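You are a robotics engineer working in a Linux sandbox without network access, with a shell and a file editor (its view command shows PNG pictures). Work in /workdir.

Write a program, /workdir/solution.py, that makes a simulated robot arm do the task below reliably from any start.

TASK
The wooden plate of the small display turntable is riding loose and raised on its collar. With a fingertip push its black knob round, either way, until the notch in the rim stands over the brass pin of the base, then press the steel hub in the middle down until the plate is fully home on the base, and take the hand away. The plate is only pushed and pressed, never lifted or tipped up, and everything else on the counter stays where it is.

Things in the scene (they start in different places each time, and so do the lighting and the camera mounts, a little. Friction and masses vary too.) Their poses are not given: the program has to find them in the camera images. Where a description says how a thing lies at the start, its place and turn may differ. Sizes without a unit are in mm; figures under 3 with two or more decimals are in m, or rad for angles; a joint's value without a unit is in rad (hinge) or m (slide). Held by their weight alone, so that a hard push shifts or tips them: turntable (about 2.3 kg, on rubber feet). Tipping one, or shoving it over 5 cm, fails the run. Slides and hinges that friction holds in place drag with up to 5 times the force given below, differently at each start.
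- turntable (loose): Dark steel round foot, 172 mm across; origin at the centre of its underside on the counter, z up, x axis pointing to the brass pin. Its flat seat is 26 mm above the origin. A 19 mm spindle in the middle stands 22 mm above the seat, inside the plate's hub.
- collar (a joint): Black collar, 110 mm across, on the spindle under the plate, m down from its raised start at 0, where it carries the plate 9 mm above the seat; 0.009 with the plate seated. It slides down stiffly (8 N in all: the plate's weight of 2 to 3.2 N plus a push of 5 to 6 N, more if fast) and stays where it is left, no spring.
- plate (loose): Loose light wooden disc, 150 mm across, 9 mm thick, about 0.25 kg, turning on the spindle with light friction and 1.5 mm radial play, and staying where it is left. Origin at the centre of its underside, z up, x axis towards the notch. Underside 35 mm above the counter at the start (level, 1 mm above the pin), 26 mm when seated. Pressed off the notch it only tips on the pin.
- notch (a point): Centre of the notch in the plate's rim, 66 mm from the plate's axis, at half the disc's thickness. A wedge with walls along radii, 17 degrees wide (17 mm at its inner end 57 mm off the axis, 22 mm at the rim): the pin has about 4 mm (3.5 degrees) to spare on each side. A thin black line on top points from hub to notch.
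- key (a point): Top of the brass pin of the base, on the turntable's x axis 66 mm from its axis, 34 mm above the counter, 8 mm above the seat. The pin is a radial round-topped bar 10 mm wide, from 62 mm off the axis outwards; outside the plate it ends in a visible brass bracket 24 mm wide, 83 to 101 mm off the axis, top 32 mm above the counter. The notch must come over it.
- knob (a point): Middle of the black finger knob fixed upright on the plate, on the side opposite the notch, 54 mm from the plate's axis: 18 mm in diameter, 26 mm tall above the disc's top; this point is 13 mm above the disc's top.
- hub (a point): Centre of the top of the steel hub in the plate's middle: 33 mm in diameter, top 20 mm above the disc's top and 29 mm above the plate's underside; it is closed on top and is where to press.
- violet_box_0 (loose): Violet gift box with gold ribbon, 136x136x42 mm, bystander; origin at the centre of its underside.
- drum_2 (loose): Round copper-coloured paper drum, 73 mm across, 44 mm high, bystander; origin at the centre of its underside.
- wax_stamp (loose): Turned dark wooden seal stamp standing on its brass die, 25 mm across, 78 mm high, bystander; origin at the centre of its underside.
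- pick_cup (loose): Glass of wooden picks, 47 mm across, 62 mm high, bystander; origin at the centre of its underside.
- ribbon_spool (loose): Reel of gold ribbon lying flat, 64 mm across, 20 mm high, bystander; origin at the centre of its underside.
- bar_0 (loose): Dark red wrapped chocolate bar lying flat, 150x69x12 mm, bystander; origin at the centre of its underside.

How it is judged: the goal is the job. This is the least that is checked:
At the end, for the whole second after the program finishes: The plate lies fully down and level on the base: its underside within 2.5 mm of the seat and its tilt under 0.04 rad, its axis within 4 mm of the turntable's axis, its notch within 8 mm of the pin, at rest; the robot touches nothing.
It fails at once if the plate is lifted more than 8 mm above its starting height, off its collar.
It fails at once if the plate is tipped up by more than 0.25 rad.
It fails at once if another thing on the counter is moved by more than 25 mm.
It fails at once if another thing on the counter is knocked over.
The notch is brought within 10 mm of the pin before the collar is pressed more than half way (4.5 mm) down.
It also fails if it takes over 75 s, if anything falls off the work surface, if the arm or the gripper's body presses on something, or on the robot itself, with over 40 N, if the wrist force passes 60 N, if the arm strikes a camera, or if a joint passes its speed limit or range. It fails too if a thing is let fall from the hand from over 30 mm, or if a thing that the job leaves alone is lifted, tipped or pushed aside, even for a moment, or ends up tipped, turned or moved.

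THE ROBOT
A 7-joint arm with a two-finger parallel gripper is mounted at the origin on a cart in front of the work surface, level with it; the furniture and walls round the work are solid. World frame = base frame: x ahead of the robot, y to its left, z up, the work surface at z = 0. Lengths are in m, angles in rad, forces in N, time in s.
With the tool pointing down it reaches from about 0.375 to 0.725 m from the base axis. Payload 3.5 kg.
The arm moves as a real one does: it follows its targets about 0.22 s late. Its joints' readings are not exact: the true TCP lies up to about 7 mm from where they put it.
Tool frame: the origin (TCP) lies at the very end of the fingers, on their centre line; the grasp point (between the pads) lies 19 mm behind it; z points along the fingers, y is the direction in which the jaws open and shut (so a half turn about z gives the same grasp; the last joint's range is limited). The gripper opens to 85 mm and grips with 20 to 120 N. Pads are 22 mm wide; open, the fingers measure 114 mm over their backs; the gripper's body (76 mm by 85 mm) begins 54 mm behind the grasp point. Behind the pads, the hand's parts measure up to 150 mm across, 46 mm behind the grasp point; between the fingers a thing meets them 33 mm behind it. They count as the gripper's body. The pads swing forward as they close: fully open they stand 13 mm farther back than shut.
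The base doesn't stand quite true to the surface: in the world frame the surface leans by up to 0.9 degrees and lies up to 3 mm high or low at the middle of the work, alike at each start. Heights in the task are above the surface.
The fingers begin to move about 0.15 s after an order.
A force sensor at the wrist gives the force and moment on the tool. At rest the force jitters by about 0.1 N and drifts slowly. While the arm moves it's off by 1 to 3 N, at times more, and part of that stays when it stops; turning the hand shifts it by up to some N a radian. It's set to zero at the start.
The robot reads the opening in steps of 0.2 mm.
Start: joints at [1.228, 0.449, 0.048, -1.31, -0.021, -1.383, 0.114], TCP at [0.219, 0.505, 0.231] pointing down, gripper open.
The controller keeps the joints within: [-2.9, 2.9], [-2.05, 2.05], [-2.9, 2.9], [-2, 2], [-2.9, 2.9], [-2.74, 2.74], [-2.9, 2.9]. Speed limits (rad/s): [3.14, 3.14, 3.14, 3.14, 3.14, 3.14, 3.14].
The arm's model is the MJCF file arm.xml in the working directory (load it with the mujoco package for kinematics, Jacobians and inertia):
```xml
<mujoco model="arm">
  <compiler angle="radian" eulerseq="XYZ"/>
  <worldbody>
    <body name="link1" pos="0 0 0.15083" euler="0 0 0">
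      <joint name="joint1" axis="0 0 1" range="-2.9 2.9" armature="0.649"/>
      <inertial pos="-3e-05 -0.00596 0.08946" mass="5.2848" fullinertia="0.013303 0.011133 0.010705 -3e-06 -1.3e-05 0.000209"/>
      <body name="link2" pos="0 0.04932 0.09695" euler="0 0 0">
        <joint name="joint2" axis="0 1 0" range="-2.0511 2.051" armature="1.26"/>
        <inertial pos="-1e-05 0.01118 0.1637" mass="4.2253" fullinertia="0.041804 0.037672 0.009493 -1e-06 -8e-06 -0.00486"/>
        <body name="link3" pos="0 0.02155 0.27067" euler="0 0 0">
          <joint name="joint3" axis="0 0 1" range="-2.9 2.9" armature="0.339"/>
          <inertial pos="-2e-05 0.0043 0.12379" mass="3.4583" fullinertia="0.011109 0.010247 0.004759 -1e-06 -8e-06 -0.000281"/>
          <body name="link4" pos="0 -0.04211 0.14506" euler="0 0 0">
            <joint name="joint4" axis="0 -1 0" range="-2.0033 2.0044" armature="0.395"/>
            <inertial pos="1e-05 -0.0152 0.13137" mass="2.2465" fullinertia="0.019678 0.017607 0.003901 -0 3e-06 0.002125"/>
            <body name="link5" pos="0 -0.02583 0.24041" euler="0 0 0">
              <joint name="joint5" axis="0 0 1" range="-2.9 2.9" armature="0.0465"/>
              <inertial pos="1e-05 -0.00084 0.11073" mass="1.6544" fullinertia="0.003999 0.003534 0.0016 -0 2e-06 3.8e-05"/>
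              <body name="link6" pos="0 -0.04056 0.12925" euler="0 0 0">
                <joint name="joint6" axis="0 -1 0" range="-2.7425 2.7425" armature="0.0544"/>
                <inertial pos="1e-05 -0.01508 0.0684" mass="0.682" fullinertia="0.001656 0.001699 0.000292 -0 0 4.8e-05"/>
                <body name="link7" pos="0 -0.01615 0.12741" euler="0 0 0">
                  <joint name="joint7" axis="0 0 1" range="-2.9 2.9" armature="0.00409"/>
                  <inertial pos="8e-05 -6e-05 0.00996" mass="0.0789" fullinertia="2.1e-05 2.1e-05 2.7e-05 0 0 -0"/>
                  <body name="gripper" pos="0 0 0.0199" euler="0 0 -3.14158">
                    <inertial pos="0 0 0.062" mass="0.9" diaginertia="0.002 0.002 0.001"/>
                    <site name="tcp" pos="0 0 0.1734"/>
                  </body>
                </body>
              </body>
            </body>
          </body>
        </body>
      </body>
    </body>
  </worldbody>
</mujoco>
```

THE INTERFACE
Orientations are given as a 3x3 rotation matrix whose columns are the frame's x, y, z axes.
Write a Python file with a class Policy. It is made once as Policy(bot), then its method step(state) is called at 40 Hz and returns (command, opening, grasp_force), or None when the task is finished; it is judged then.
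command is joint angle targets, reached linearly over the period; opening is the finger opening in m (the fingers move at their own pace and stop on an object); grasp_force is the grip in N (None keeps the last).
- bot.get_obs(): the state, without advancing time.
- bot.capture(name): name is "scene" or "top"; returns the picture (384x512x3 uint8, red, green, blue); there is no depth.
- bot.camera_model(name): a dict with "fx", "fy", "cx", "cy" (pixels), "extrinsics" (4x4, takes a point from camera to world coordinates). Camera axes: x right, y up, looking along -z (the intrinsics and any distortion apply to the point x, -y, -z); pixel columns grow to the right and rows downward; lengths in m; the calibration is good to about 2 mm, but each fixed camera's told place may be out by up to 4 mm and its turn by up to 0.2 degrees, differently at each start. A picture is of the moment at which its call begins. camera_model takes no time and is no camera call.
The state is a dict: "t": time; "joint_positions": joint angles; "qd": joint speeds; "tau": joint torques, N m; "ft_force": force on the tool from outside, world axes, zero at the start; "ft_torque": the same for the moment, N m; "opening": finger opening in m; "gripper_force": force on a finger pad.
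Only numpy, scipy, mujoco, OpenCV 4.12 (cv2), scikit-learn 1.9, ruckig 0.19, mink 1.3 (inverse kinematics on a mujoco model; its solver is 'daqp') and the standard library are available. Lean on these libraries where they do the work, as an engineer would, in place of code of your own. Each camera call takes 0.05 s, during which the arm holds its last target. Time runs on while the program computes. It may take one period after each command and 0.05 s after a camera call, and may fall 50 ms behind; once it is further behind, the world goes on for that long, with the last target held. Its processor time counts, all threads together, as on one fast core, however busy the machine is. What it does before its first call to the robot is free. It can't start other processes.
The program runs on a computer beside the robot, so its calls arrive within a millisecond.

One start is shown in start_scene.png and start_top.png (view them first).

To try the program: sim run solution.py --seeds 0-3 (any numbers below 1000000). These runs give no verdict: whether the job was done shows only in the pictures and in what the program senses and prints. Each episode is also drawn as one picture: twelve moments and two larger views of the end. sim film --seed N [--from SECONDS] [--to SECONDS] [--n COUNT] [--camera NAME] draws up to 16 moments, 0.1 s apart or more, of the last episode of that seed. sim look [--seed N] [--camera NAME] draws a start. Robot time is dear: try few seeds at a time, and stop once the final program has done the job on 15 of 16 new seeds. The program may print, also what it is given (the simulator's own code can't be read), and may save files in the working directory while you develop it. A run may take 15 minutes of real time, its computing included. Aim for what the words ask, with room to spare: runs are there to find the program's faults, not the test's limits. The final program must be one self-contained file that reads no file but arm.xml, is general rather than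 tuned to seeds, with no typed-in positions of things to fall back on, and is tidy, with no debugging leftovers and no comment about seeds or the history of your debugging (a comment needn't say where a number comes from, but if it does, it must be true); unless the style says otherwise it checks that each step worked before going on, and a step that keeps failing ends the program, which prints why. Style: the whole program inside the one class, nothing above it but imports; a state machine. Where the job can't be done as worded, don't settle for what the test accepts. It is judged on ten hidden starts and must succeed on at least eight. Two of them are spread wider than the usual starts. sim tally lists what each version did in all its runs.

View /workdir/start_scene.png

View /workdir/start_top.png

```bash
cd /workdir; ls -la; cat arm.xml | head -5; sim --help; sim run --help; nproc
```

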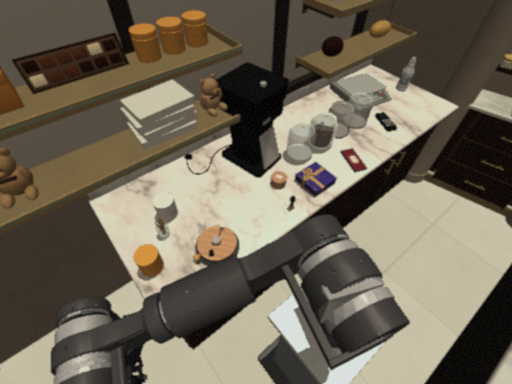

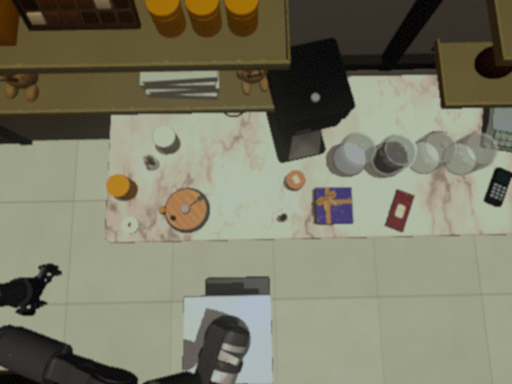

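```text
total 596
drwxr-xr-x  3 agent agent   4096 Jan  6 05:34 .
drwxr-xr-x 23 root  root    4096 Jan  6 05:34 ..
-rw-r--r--  1 agent agent   2422 Jan  1  1970 arm.xml
drwxr-xr-x  2 agent agent   4096 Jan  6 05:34 pics
-rw-r--r--  1 agent agent 320051 Jan  1  1970 start_scene.png
-rw-r--r--  1 agent agent 268420 Jan  1  1970 start_top.png
<mujoco model="arm">
  <compiler angle="radian" eulerseq="XYZ"/>
  <worldbody>
    <body name="link1" pos="0 0 0.15083" euler="0 0 0">
      <joint name="joint1" axis="0 0 1" range="-2.9 2.9" armature="0.649"/>
usage: sim [-h] {run,look,film,tally} ...

positional arguments:
  {run,look,film,tally}

options:
  -h, --help            show this help message and exit
usage: sim run [-h] [--seeds SEEDS] [--film] program

positional arguments:
  program

options:
  -h, --help     show this help message and exit
  --seeds SEEDS
  --film
4
```

```bash
cd /workdir; sim look --help; sim film --help; sim look --seed 1; sim look --seed 1 --camera top; ls pics; python -c "
import cv2
a=cv2.imread('start_top.png');b=cv2.imread('start_scene.png');print(a.shape)
A=cv2.resize(a[170:250,146:226],None,fx=9,fy=9,interpolation=cv2.INTER_CUBIC);B=cv2.resize(b[205:285,176:256],None,fx=9,fy=9,interpolation=cv2.INTER_CUBIC)
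cv2.imwrite('z.png',cv2.hconcat([A,B]))"
```

View /workdir/z.png

```text
usage: sim look [-h] [--seed SEED] [--camera CAMERA]

options:
  -h, --help       show this help message and exit
  --seed SEED
  --camera CAMERA
usage: sim film [-h] [--seed SEED] [--from START] [--to STOP] [--n N]
                [--camera CAMERA]

options:
  -h, --help       show this help message and exit
  --seed SEED
  --from START
  --to STOP
  --n N
  --camera CAMERA
picture: /workdir/pics/look_1.png
picture: /workdir/pics/look_2.png
look_1.png
look_2.png
(384, 512, 3)
```

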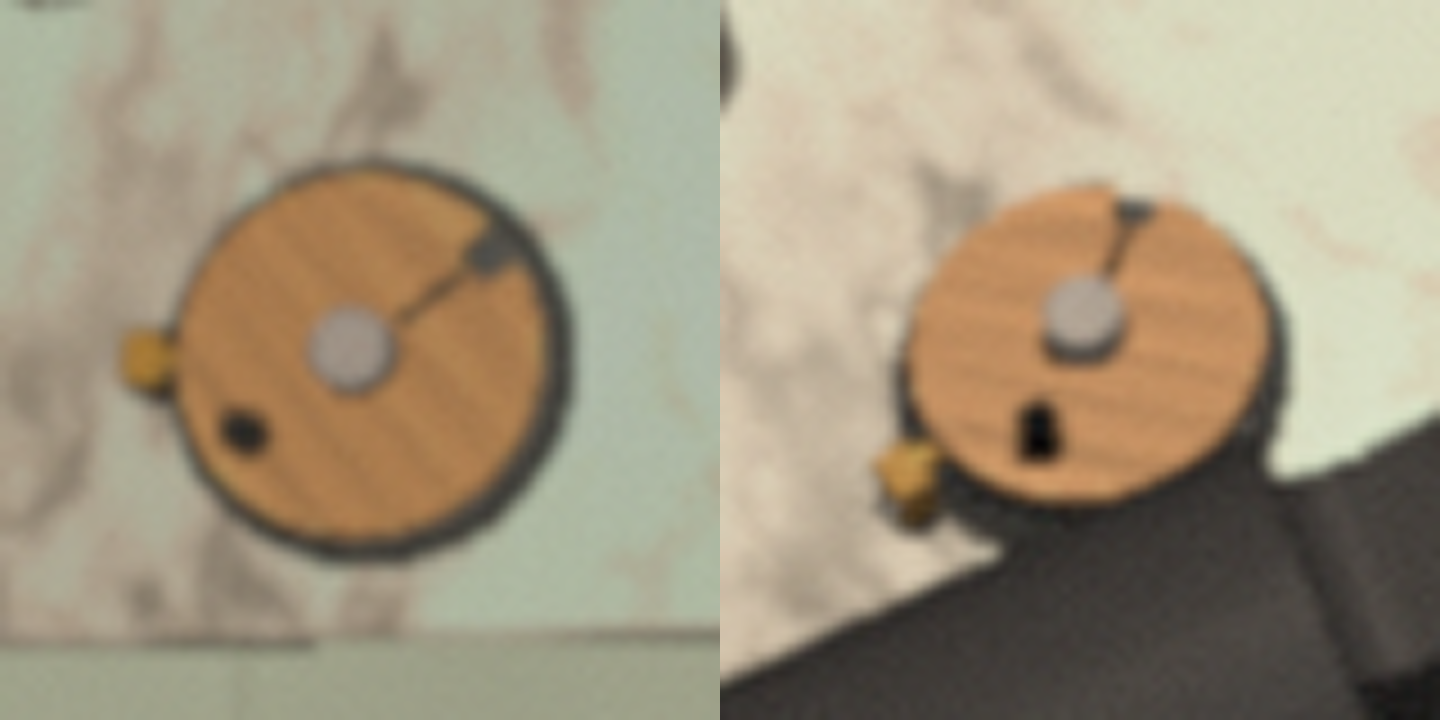

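```bash
cd /workdir; mkdir -p data; cat > probe.py <<'E'
import numpy as np, pickle, glob
class Policy:
    def __init__(s,bot):
        s.bot=bot
    def step(s,st):
        b=s.bot
        d={n:([b.capture(n) for _ in range(2)],b.camera_model(n)) for n in('top','scene')}
        d['st']=st
        k=len(glob.glob('data/s*.pkl'))
        pickle.dump(d,open(f'data/s{k:02d}.pkl','wb'))
        if k<2: print(d['top'][1],d['scene'][1],st)
        return None
E
time sim run probe.py --seeds 0-7; ls data pics
```

```text
seed 0: ran (1.5 s)
  peaks (forces smoothed over 0.04 s; joint_speed as a share of its limit): {'wrist_N': 0.06, 'joint_speed': 0.0}
seed 1: ran (1.5 s)
  peaks (forces smoothed over 0.04 s; joint_speed as a share of its limit): {'wrist_N': 0.06, 'joint_speed': 0.0}
  printed:
    {'fx': 359.74431859905695, 'fy': 359.74431859905695, 'cx': 258.6102996047648, 'cy': 188.69310039642951, 'extrinsics': array([[-1.91416253e-02,  9.87166556e-01, -1.58542701e-01,
             3.08694336e-01],
           [-9.99810556e-01, -1.94589447e-02, -4.49218801e-04,
            -1.29387781e-01],
           [-3.52852742e-03,  1.58504067e-01,  9.87352019e-01,
             1.35536529e+00],
           [ 0.00000000e+00,  0.00000000e+00,  0.00000000e+00,
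             1.00000000e+00]])} {'fx': 291.84808007966154, 'fy': 291.84808007966154, 'cx': 256.0572703194302, 'cy': 191.35949721171673, 'extrinsics': array([[-0.64504628,  0.59398973, -0.48071977, -0.02000359],
           [-0.76410082, -0.50803358,  0.39755731,  0.36895051],
           [-0.00807682,  0.62376123,  0.78157321,  0.99932907],
           [ 0.        ,  0.        ,  0.        ,  1.        ]])} {'t': 0.0, 'joint_positions': array([ 1.23038942,  0.44894556,  0.05045948, -1.30997709, -0.01756395,
           -1.38080421,  0.11447932]), 'qd': array([-0.00034228, -0.00045601,  0.00325357,  0.00233964,  0.00117458,
            0.00127913,  0.00103547]), 'tau': array([-1.79012677e-01, -4.03623400e+01, -2.26771406e+00,  1.76572408e+01,
           -1.24333753e+00, -9.63590559e-03,  1.37773971e-02]), 'ft_force': array([0., 0., 0.]), 'ft_torque': array([ 0.0055828 , -0.01277318,  0.00377908]), 'gripper_force': 0.0, 'opening': 0.085306}
seed 2: ran (1.5 s)
  peaks (forces smoothed over 0.04 s; joint_speed as a share of its limit): {'wrist_N': 0.06, 'joint_speed': 0.0}
  printed:
    {'fx': 359.74431859905695, 'fy': 359.74431859905695, 'cx': 258.6102996047648, 'cy': 188.69310039642951, 'extrinsics': array([[-0.02872975,  0.98374529, -0.17725633,  0.29330793],
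           [-0.9994593 , -0.0311076 , -0.01064976, -0.13618264],
           [-0.01599067,  0.17685453,  0.9841071 ,  1.3819979 ],
           [ 0.        ,  0.        ,  0.        ,  1.        ]])} {'fx': 291.84808007966154, 'fy': 291.84808007966154, 'cx': 256.0572703194302, 'cy': 191.35949721171673, 'extrinsics': array([[-0.65415932,  0.59152137, -0.47135767, -0.03931234],
           [-0.75634861, -0.51448865,  0.40402749,  0.34918786],
           [-0.00351728,  0.62080906,  0.78395391,  1.00522044],
           [ 0.        ,  0.        ,  0.        ,  1.        ]])} {'t': 0.0, 'joint_positions': array([ 1.23039205,  0.44894563,  0.05046074, -1.30997533, -0.01756608,
           -1.38080264,  0.11448062]), 'qd': array([ 3.14998743e-03,  4.87282548e-04,  2.11777532e-03, -1.42921551e-03,
            8.82722202e-04,  7.28003986e-05,  3.04656079e-04]), 'tau': array([-1.80828014e-01, -4.03732712e+01, -2.28551326e+00,  1.76429344e+01,
           -1.25068342e+00, -1.34016037e-02,  1.08220948e-03]), 'ft_force': array([0., 0., 0.]), 'ft_torque': array([ 0.00140601,  0.00733524, -0.00399504]), 'gripper_force': 0.0, 'opening': 0.085306}
seed 3: ran (1.5 s)
  peaks (forces smoothed over 0.04 s; joint_speed as a share of its limit): {'wrist_N': 0.06, 'joint_speed': 0.0}
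seed 4: ran (1.5 s)
  peaks (forces smoothed over 0.04 s; joint_speed as a share of its limit): {'wrist_N': 0.06, 'joint_speed': 0.0}
seed 5: ran (1.5 s)
  peaks (forces smoothed over 0.04 s; joint_speed as a share of its limit): {'wrist_N': 0.06, 'joint_speed': 0.0}
seed 6: ran (1.5 s)
  peaks (forces smoothed over 0.04 s; joint_speed as a share of its limit): {'wrist_N': 0.06, 'joint_speed': 0.0}
seed 7: ran (1.5 s)
  peaks (forces smoothed over 0.04 s; joint_speed as a share of its limit): {'wrist_N': 0.06, 'joint_speed': 0.0}
8 run
data:
s00.pkl
s01.pkl
s02.pkl
s03.pkl
s04.pkl
s05.pkl
s06.pkl
s07.pkl

pics:
look_1.png
look_2.png

real	0m13.439s
user	0m0.033s
sys	0m0.000s
```

```bash
cd /workdir; cat > mont.py <<'E'
import pickle,glob,cv2,numpy as np
D=[pickle.load(open(f,'rb')) for f in sorted(glob.glob('data/s*.pkl'))]
for n in('top','scene'):
    im=[d[n][0][0][:,:,::-1] for d in D[:9]]
    while len(im)<9: im.append(im[0]*0)
    cv2.imwrite(f'm_{n}.png',np.vstack([np.hstack(im[i:i+3]) for i in(0,3,6)]))
print([np.std(d['top'][0][0].astype(float)-d['top'][0][1])/1.41 for d in D])
E
python mont.py
```

View /workdir/m_top.png

View /workdir/m_scene.png

```text
[np.float64(1.4816315214470415), np.float64(1.5094036123553773), np.float64(1.4440142083637382), np.float64(1.484453398881036), np.float64(1.4436116671769261), np.float64(1.4998488641506362), np.float64(1.4532603568716969), np.float64(1.5283096679888792)]
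```

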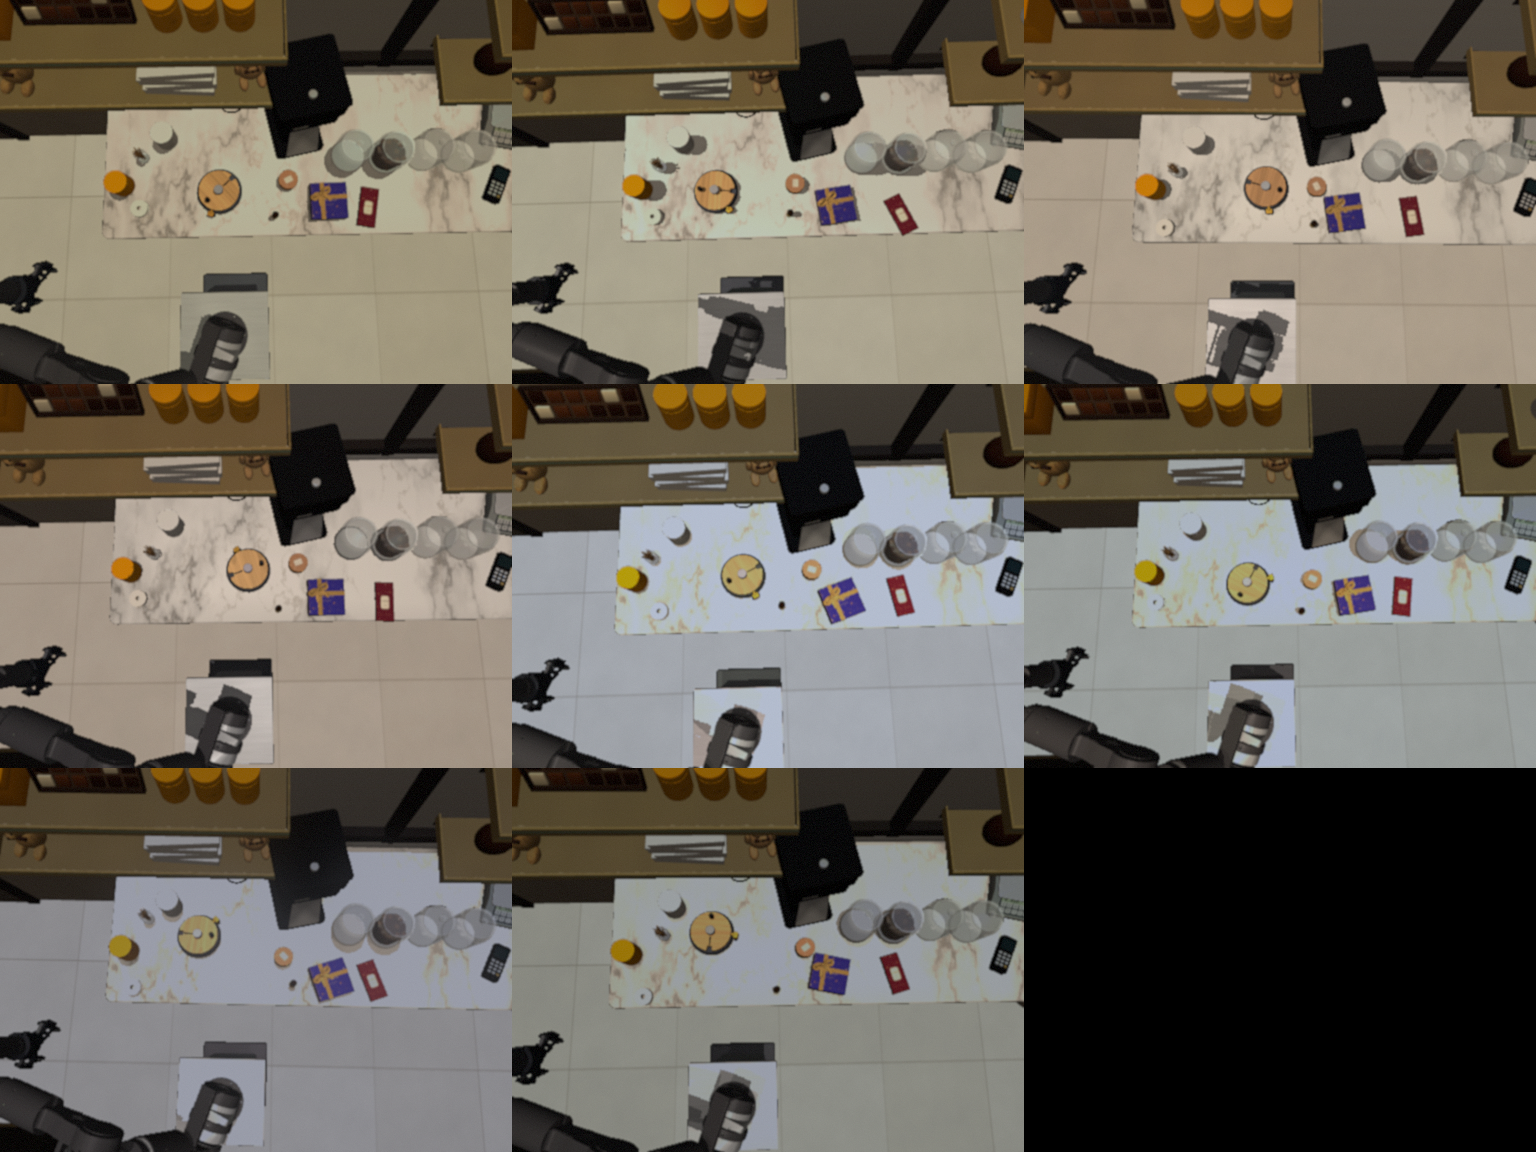

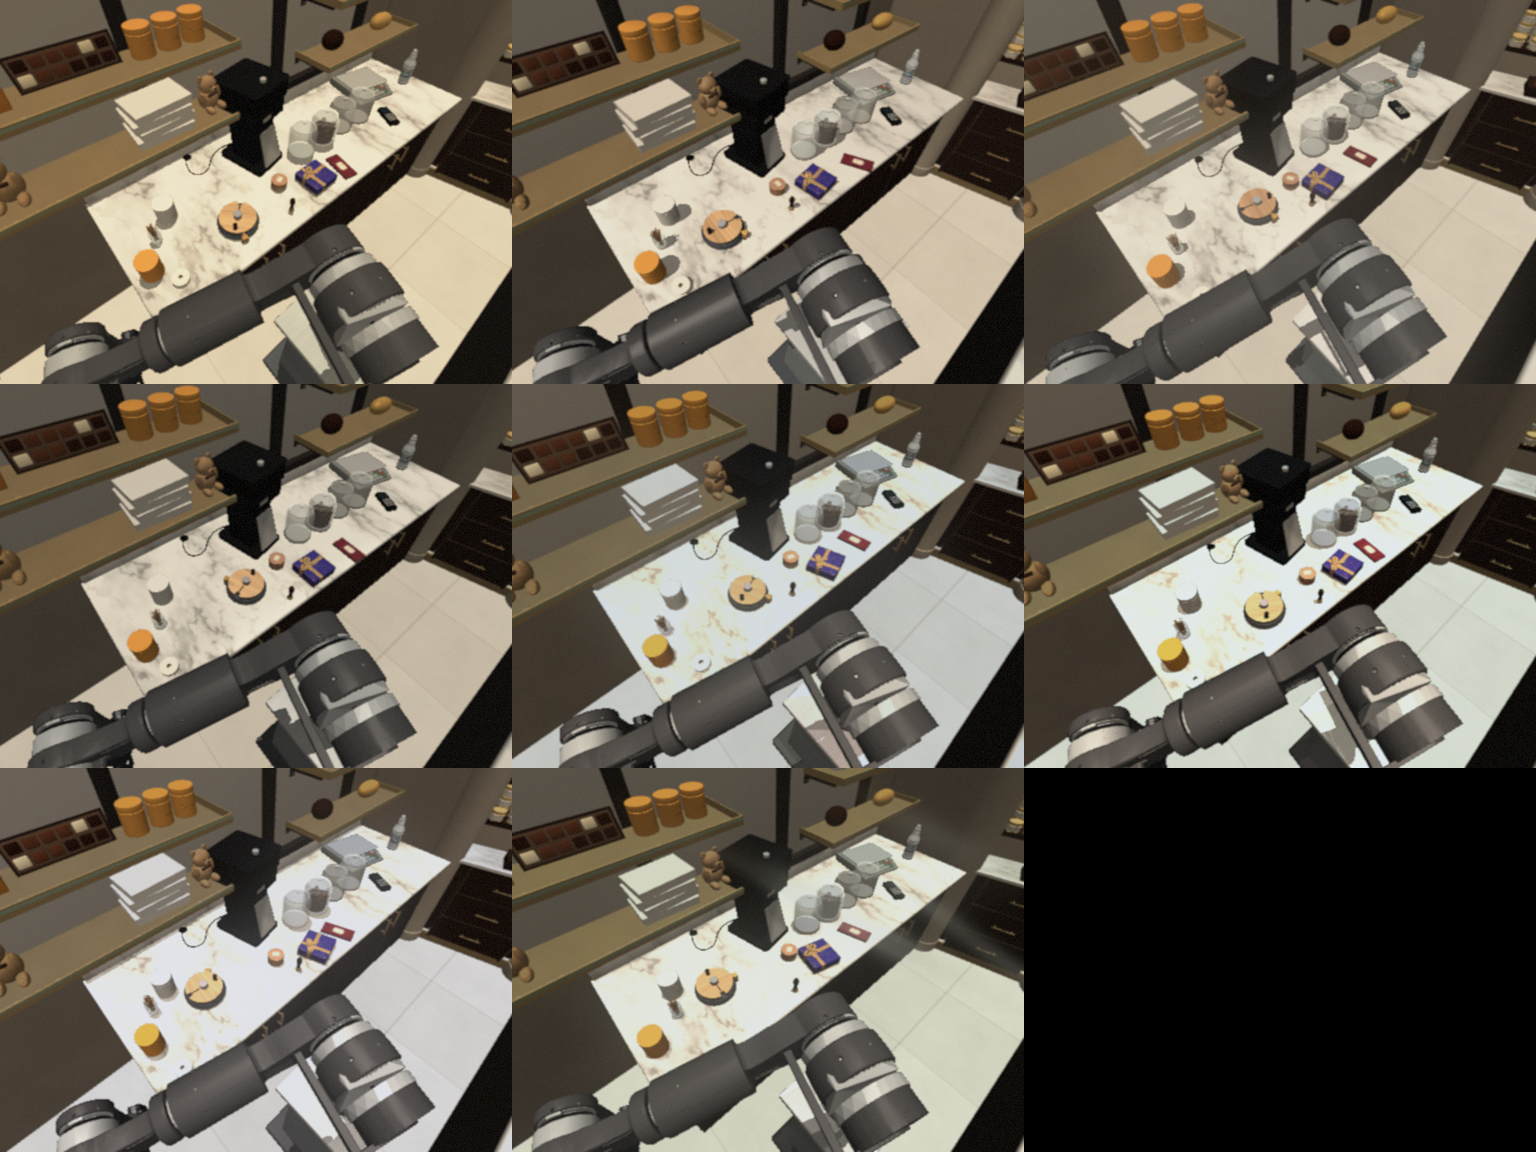

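```bash
cd /workdir; cat > geo.py <<'E'
import pickle,glob,cv2,numpy as np
D=[pickle.load(open(f,'rb')) for f in sorted(glob.glob('data/s*.pkl'))]
def ray(c,u,v):
    E=c['extrinsics'];d=E[:3,:3]@np.array([(u-c['cx'])/c['fx'],-(v-c['cy'])/c['fy'],-1]);return E[:3,3],d/np.linalg.norm(d)
def atz(c,u,v,z):
    o,d=ray(c,u,v);return o+d*(z-o[2])/d[2]
def proj(c,p):
    E=c['extrinsics'];q=(p-E[:3,3])@E[:3,:3];return np.array([c['cx']+c['fx']*q[0]/-q[2],c['cy']-c['fy']*q[1]/-q[2]])
def tri(d,a,b):
    A=0;B=0
    for n,p in(('top',a),('scene',b)):
        o,r=ray(d[n][1],*p);M=np.eye(3)-np.outer(r,r);A=A+M;B=B+M@o
    return np.linalg.solve(A,B)
if __name__=='__main__':
  d=D[0]
  print('low shelf corner',tri(d,(271,107),(238,116)),'up shelf',tri(d,(286,62),(241,46)),'grinder top',tri(d,(313,93),(263,79)),'grinder foot',atz(d['top'][1],277,158,0.02),atz(d['top'][1],322,151,0.02))
  print('counter',atz(d['top'][1],103,238,0),atz(d['top'][1],400,236,0))
  px=[(219,190),(203,190),(242,187),(224,185),(231,192),(225,199),(199,167),(199,164)]
  T=[]
  for d,p in zip(D,px):
    P=atz(d['top'][1],*p,0.044);print(P, np.hypot(*P[:2]))
    for n in('top','scene'):
        u,v=proj(d[n][1],P).round().astype(int)
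        T.append(cv2.resize(d[n][0][0][v-32:v+32,u-32:u+32,::-1],None,fx=6,fy=6,interpolation=cv2.INTER_NEAREST))
  cv2.imwrite('z.png',np.vstack([np.hstack(T[i:i+4]) for i in(0,4,8,12)]))
E
python geo.py
```

View /workdir/z.png

```text
low shelf corner [ 0.73172969 -0.17041657  0.30596205] up shelf [ 0.73788244 -0.20092828  0.56027799] grinder top [ 0.72156437 -0.28366786  0.420972  ] grinder foot [ 0.64018609 -0.20111862  0.02      ] [ 0.66420288 -0.373765    0.02      ]
counter [ 3.51096076e-01  4.56574734e-01 -2.22044605e-16] [ 0.33716296 -0.65289033  0.        ]
[0.51726162 0.01748707 0.044     ] 0.517557126986049
[0.53593695 0.08892706 0.044     ] 0.5432646061639781
[ 0.55720699 -0.04726604  0.044     ] 0.5592081126015681
[0.5487742  0.01014039 0.044     ] 0.5488678833602691
[ 0.54708289 -0.02957176  0.044     ] 0.5478815387897678
[0.50561958 0.0027781  0.044     ] 0.5056272106954488
[0.60836926 0.09928132 0.044     ] 0.6164170117659217
[0.62484768 0.07580959 0.044     ] 0.6294296728594085
```

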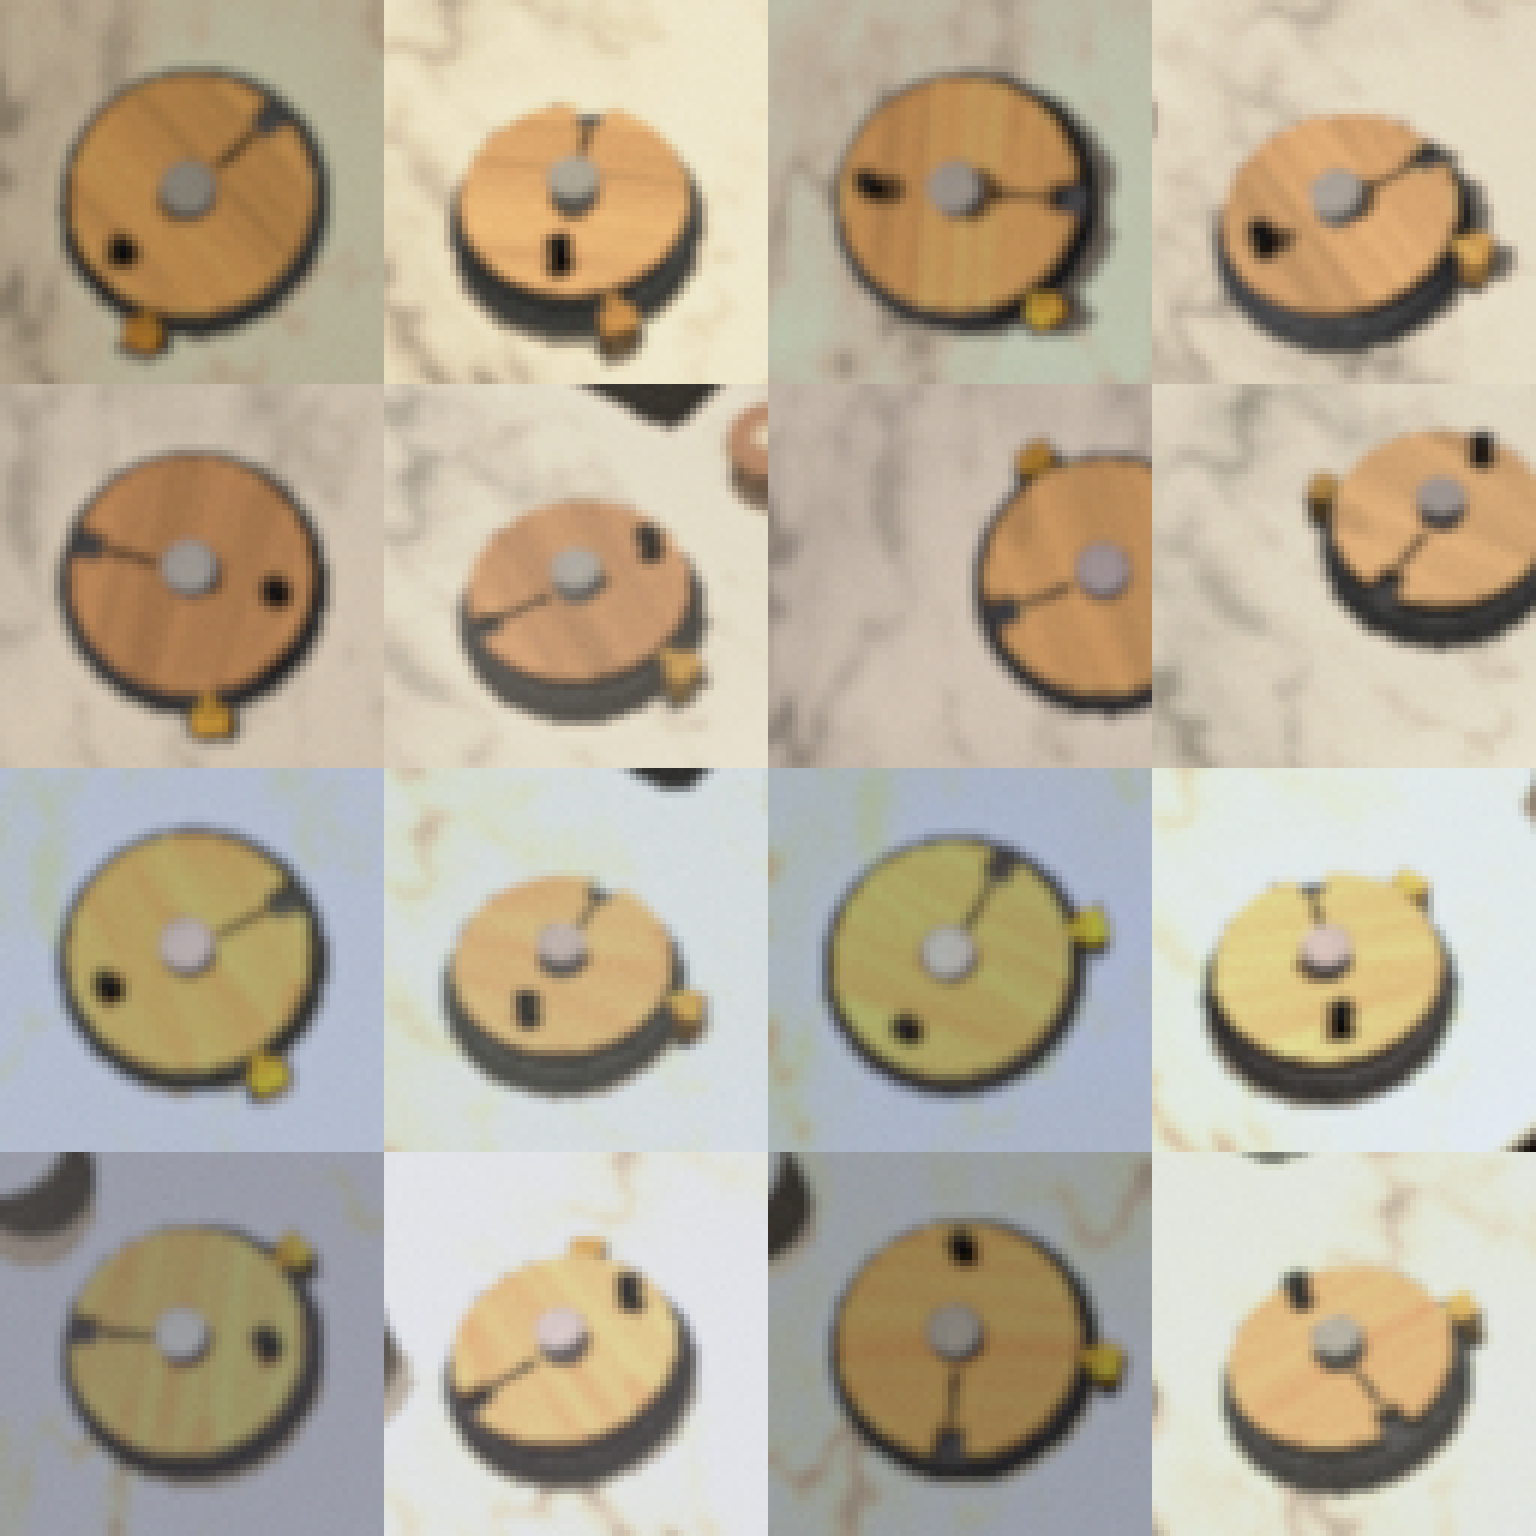

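```bash
cd /workdir; cat > vis.py <<'E'
import numpy as np, cv2, time
from scipy.optimize import least_squares
from scipy.ndimage import map_coordinates
class V:
    DISC_Z=0.044; BR_Z=0.032; BLUR=0.8
    @staticmethod
    def project(cam,x,y,z):
        E=cam['extrinsics']
        q=(np.stack(np.broadcast_arrays(x,y,z),-1)-E[:3,3])@E[:3,:3]
        return cam['cx']-cam['fx']*q[...,0]/q[...,2],cam['cy']+cam['fy']*q[...,1]/q[...,2]
    def sample(s,img,cam,x,y,z):
        u,v=s.project(cam,x,y,z)
        return cv2.remap(img,u.astype('f4'),v.astype('f4'),cv2.INTER_LINEAR,borderMode=cv2.BORDER_REPLICATE)
    def find(s,img,cam):
        st=0.003
        x,y=np.meshgrid(np.arange(0.2,0.9,st),np.arange(-0.7,0.7,st))
        m=s.sample(img[...,0]-img[...,2],cam,x,y,s.DISC_Z)
        r=np.hypot(*np.mgrid[-30:31,-30:31])*st
        t=cv2.GaussianBlur(((r>0.0165)&(r<0.075)).astype('f4'),(0,0),1)
        sc=cv2.matchTemplate(m,t,cv2.TM_CCOEFF_NORMED)
        _,best,_,(i,j)=cv2.minMaxLoc(sc)
        sc2=sc.copy();cv2.circle(sc2,(i,j),25,0,-1)
        return np.array([x[j+30,i+30],y[j+30,i+30]]),best,sc2.max()
    def chroma(s,img,cam,c):
        a,r=np.meshgrid(np.radians(np.arange(0,360,4)),[0.11,0.12,0.13])
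        w=np.median(s.sample(img,cam,c[0]+r*np.cos(a),c[1]+r*np.sin(a),0.).reshape(-1,3),0)
        n=img/w
        return ((n[...,0]+n[...,1])/2-n[...,2]).astype('f4')
    def coarse(s,Y,cam,c):
        a=np.radians(np.arange(360))
        def ring(rs,z):
            r=np.array(rs)[:,None]
            return s.sample(Y,cam,c[0]+r*np.cos(a),c[1]+r*np.sin(a),z).mean(0)
        sm=lambda p,n:np.mean([np.roll(p,k) for k in range(-n,n+1)],0)
        notch=sm(ring([.062,.066],s.DISC_Z),4)+ring([.03,.04,.05],s.DISC_Z)+np.roll(sm(ring([.051,.057],s.DISC_Z+.013),4),180)
        br=sm(ring([.088,.092,.096],s.BR_Z),4)
        br=br-np.maximum(sm(ring([.112,.116],s.BR_Z),4),0)-(np.roll(br,18)+np.roll(br,-18))/2
        return a[notch.argmin()],a[br.argmax()]
    def fit(s,img,cam,c,dbg=None):
        Y=s.chroma(img,cam,c)
        th,ph=s.coarse(Y,cam,c)
        u0,v0=np.round(s.project(cam,c[0],c[1],s.BR_Z)).astype(int)
        H=34;SS=2
        obs=Y[v0-H:v0+H,u0-H:u0+H]
        g=(np.arange(2*H*SS)+.5)/SS-.5-H
        u,v=np.meshgrid(u0+g,v0+g)
        E=cam['extrinsics']
        d=np.stack([(u-cam['cx'])/cam['fx'],(cam['cy']-v)/cam['fy'],-np.ones_like(u)],-1)@E[:3,:3].T
        sl=((d[...,0]+1j*d[...,1])/d[...,2]).astype('c8'); o=complex(E[0,3],E[1,3]); oz=float(E[2,3])
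        hit=lambda z:o+sl*(z-oz)
        px=float(np.linalg.norm(E[:3,3]-[*c,s.DISC_Z])/cam['fx']/SS)
        ins=lambda dd:np.clip(.5-dd/px,0,1)
        down=lambda m:cv2.resize(cv2.GaussianBlur(m,(0,0),s.BLUR*SS),(2*H,2*H),interpolation=cv2.INTER_AREA)
        rr=np.abs(hit(s.BR_Z)-complex(*c))
        keep=down((rr<0.112).astype('f4'))>.5
        sn,cs=float(np.sin(np.radians(8.5))),float(np.cos(np.radians(8.5)))
        def box(p,x0,x1,hw): return ins(x0-p.real)*ins(p.real-x1)*ins(np.abs(p.imag)-hw)
        def disc(p): return ins(np.abs(p)-.075)*(1-ins(.057-p.real)*ins(np.abs(p.imag)*cs-p.real*sn))
        def layers(p):
            cc=complex(c[0]+p[0]*1e-3,c[1]+p[1]*1e-3)
            P=lambda z:(hit(z)-cc)*complex(np.exp(-1j*np.radians(p[2])))
            B=lambda z:(hit(z)-cc)*complex(np.exp(-1j*np.radians(p[3])))-float(p[4])*1e-3
            z=s.DISC_Z
            def post(x,r,h): return np.max([ins(np.abs(P(z+k*h)-x)-r) for k in(0,.33,.67,1)],0)
            top=P(z)
            L=[np.max([box(B(zz),.083,.101,.012) for zz in(.014,.02,.026)],0),
               ins(np.abs(B(.026))-.086),
               box(B(.029),.083,.101,.012),box(B(.032),.083,.101,.012),box(B(.031),.062,.083,.005),
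               np.maximum(disc(P(z-.009)),disc(P(z-.0045))),disc(top),
               box(top,.02,.057,.0012),post(-.054,.009,.026),post(0,.0165,.02),ins(np.abs(P(z+.02))-.0165)]
            free=np.ones_like(L[0]);out=[]
            for m in L[::-1]:
                out.append(m*free);free=free*(1-m)
            out=out[::-1]
            out[0]=out[0]+out.pop(2)
            wood=out[5]
            out+=[free,wood*top.real*10,wood*top.imag*10]
            return np.stack([down(m.astype('f4'))[keep] for m in out],1).astype('f8')
        y=obs[keep].astype('f8')
        def res(p):
            A=layers(p)
            k=np.linalg.solve(A.T@A+1e-2*np.eye(A.shape[1]),A.T@y)
            s.k=k
            return (A@k-y)
        p0=np.array([0,0,np.degrees(th),np.degrees(ph),0.])
        def jac(p):
            r0=res(p);return np.stack([(res(p+.2*e)-r0)/.2 for e in np.eye(5)],1)
        r=least_squares(res,p0,jac,loss='soft_l1',f_scale=0.03,max_nfev=12,xtol=1e-4,ftol=1e-4)
        rs=res(r.x)
        if dbg is not None:
            R=np.zeros_like(obs);R[keep]=rs
            dbg.append(np.hstack([obs/s.k[5]*180+30,128+R/s.k[5]*400]).clip(0,255).astype('u1'))
        return np.r_[c+r.x[:2]*1e-3],r.x[2],r.x[3],r.x[4],rs.std()/s.k[5],r.x[2:4]-p0[2:4],s.k.copy()
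if __name__=='__main__':
    import sys
    from geo import D
    np.set_printoptions(precision=2,suppress=True,linewidth=200)
    v=V();dbg=[]
    if len(sys.argv)>1:v.BLUR=float(sys.argv[1])
    for d in D:
        im={n:np.mean(d[n][0],0).astype('f4') for n in('top','scene')}
        c,b,b2=v.find(im['top'],d['top'][1])
        t=time.process_time()
        A=v.fit(im['top'],d['top'][1],c,dbg);t=time.process_time()-t
        B=v.fit(im['scene'],d['scene'][1],A[0],dbg)
        print(f'{b:.2f} {b2:.2f} t{t:.2f}',A[0]*1e3,(B[0]-A[0])*1e3,f'th {A[1]:.1f} {B[1]-A[1]:.2f} ph {A[2]:.1f} {B[2]-A[2]:.2f} dr {A[3]:.1f} {B[3]:.1f} res {A[4]:.3f} {B[4]:.3f}',A[5],B[5])
        if len(sys.argv)<2:print('    ',A[6]/A[6][5],A[6][5])
    cv2.imwrite('z.png',cv2.resize(np.vstack([np.hstack(dbg[i:i+4]) for i in range(0,16,4)]),None,fx=3.5,fy=3.5,interpolation=cv2.INTER_NEAREST))
E
export OMP_NUM_THREADS=1 OPENBLAS_NUM_THREADS=1; python vis.py .6; python vis.py 1.0; python vis.py
```

View /workdir/z.png

```text
0.90 0.46 t0.07 [518.29  20.27] [ 2.21 -0.96] th 313.2 -0.27 ph 160.4 -0.66 dr -1.2 -1.1 res 0.051 0.060 [0.24 0.36] [-0.03 -1.29]
0.89 0.53 t0.07 [537.24  90.92] [-8.09  5.77] th 265.7 0.61 ph 214.7 -0.21 dr -0.8 -2.4 res 0.066 0.070 [-0.32 -1.34] [7.28 6.45]
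0.90 0.50 t0.08 [561.16 -44.93] [-10.     1.35] th 74.6 -0.53 ph 187.9 -0.21 dr 0.1 -1.0 res 0.045 0.052 [-1.44  0.87] [-8.97  0.65]
0.91 0.49 t0.10 [550.11 -78.51] [0.79 4.57] th 109.8 0.02 ph 29.9 0.06 dr -3.0 -2.1 res 0.039 0.047 [-1.24 -0.07] [ 0.78 -3.01]
0.91 0.77 t0.08 [554.25 -26.25] [2.8  1.73] th 296.4 0.07 ph 210.9 -0.33 dr -1.6 -1.4 res 0.064 0.076 [ 0.44 -1.13] [-0.5   1.54]
0.92 0.72 t0.07 [508.94  10.23] [2.78 2.76] th 331.8 -0.56 ph 282.7 0.67 dr -1.8 -1.8 res 0.077 0.065 [ 0.8  -0.28] [-0.76 -2.61]
0.91 0.70 t0.08 [611.81 104.73] [2.87 2.69] th 85.3 -0.45 ph 315.0 -0.13 dr -1.3 -1.4 res 0.070 0.072 [0.26 0.04] [ 1.81 -3.09]
0.92 0.67 t0.08 [629.69  78.34] [-6.03  1.46] th 175.5 0.29 ph 261.9 -0.76 dr -1.2 -2.6 res 0.084 0.068 [-0.46 -0.1 ] [0.84 5.13]
0.90 0.46 t0.09 [518.64  20.58] [ 1.6  -1.12] th 313.3 -0.42 ph 160.8 -1.13 dr -1.1 -1.3 res 0.051 0.064 [0.3  0.85] [-1.12 -1.29]
0.89 0.53 t0.11 [537.47  91.08] [-8.48  5.58] th 265.8 0.43 ph 214.7 -0.22 dr 0.2 -2.4 res 0.066 0.069 [-0.18 -1.35] [7.25 6.43]
0.90 0.50 t0.09 [561.49 -44.84] [-10.44   1.32] th 74.4 -0.27 ph 187.9 -0.31 dr 0.8 -0.5 res 0.053 0.058 [-1.61  0.89] [-9.88 -0.42]
0.91 0.49 t0.10 [550.3 -78.5] [0.39 4.7 ] th 109.5 0.20 ph 30.0 0.22 dr -3.0 -2.1 res 0.043 0.048 [-1.52  0.04] [ 0.68 -2.74]
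0.91 0.77 t0.10 [554.65 -26.11] [2.22 1.7 ] th 296.5 -0.15 ph 210.8 -0.29 dr -0.7 -1.3 res 0.065 0.079 [ 0.51 -1.21] [-0.64  1.5 ]
0.92 0.72 t0.09 [509.31  10.53] [1.98 2.72] th 331.9 -0.84 ph 282.2 1.22 dr -1.7 -1.7 res 0.076 0.071 [ 0.92 -0.84] [ 0.07 -1.62]
0.91 0.70 t0.13 [611.91 104.83] [2.73 2.61] th 85.3 -0.37 ph 314.7 -0.28 dr -1.6 -1.5 res 0.072 0.078 [ 0.28 -0.3 ] [ 1.91 -3.58]
0.92 0.67 t0.09 [630.02  78.47] [-6.43  1.38] th 175.5 0.40 ph 261.3 -0.40 dr -0.8 -2.7 res 0.087 0.071 [-0.5  -0.69] [0.9  4.91]
0.90 0.46 t0.10 [518.45  20.42] [ 1.91 -1.03] th 313.3 -0.35 ph 160.6 -0.85 dr -1.2 -1.2 res 0.047 0.059 [0.26 0.56] [-0.09 -1.29]
     [-0.55 -0.11  1.37  1.03  1.29  1.   -0.42  0.19 -0.18 -0.17  0.01 -0.06  0.01] 0.3569616399094847
0.89 0.53 t0.09 [537.34  90.99] [-8.29  5.69] th 265.7 0.55 ph 214.7 -0.15 dr -0.2 -2.4 res 0.063 0.066 [-0.26 -1.35] [7.28 6.5 ]
     [-0.05 -0.03  1.61  1.14  0.89  1.   -0.33  0.19 -0.34 -0.08  0.02  0.02 -0.  ] 0.35705215149089575
0.90 0.50 t0.09 [561.31 -44.9 ] [-10.25   1.36] th 74.5 -0.43 ph 187.9 -0.22 dr 0.5 -0.9 res 0.045 0.051 [-1.52  0.86] [-8.96  0.65]
     [-0.75 -0.09  1.93  1.55  1.63  1.   -0.33  0.19 -0.3  -0.26  0.    0.01 -0.  ] 0.27531858106121027
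0.91 0.49 t0.10 [550.2  -78.53] [0.62 4.67] th 109.6 0.08 ph 30.0 -0.01 dr -3.0 -2.1 res 0.036 0.044 [-1.35  0.05] [ 0.73 -2.97]
     [-2.37 -0.07  1.41  1.39  1.34  1.   -0.33  0.17 -0.01 -0.21 -0.    0.06  0.  ] 0.3124379975195821
0.91 0.77 t0.09 [554.44 -26.2 ] [2.53 1.72] th 296.4 0.01 ph 210.8 -0.22 dr -1.2 -1.4 res 0.062 0.075 [ 0.44 -1.17] [-0.55  1.62]
     [ 0.14  0.05  1.47  1.44  0.6   1.    0.03  0.23  0.18  0.25  0.04 -0.01  0.  ] 0.43932998276301205
0.92 0.72 t0.07 [509.1   10.36] [2.29 2.81] th 331.9 -0.73 ph 282.5 1.02 dr -1.7 -1.6 res 0.075 0.066 [ 0.87 -0.53] [-0.87 -2.52]
     [-0.54  0.04  1.48  1.35  1.17  1.   -0.19  0.27  0.23  0.24  0.04 -0.01  0.  ] 0.4475236063780832
0.91 0.70 t0.09 [611.82 104.73] [2.84 2.71] th 85.3 -0.51 ph 314.9 -0.24 dr -1.5 -1.4 res 0.069 0.073 [ 0.3  -0.07] [ 1.79 -3.31]
     [-0.09  0.07  1.33  1.25  0.17  1.   -0.29  0.19  0.22  0.11  0.04  0.02 -0.  ] 0.3716799485683371
0.92 0.67 t0.10 [629.8   78.38] [-6.25  1.46] th 175.5 0.34 ph 261.7 -0.61 dr -1.0 -2.6 res 0.084 0.067 [-0.47 -0.34] [0.87 5.05]
     [-0.07  0.01  1.42  1.35  0.52  1.   -0.23  0.26  0.31  0.14  0.03  0.   -0.  ] 0.421713210497637
```

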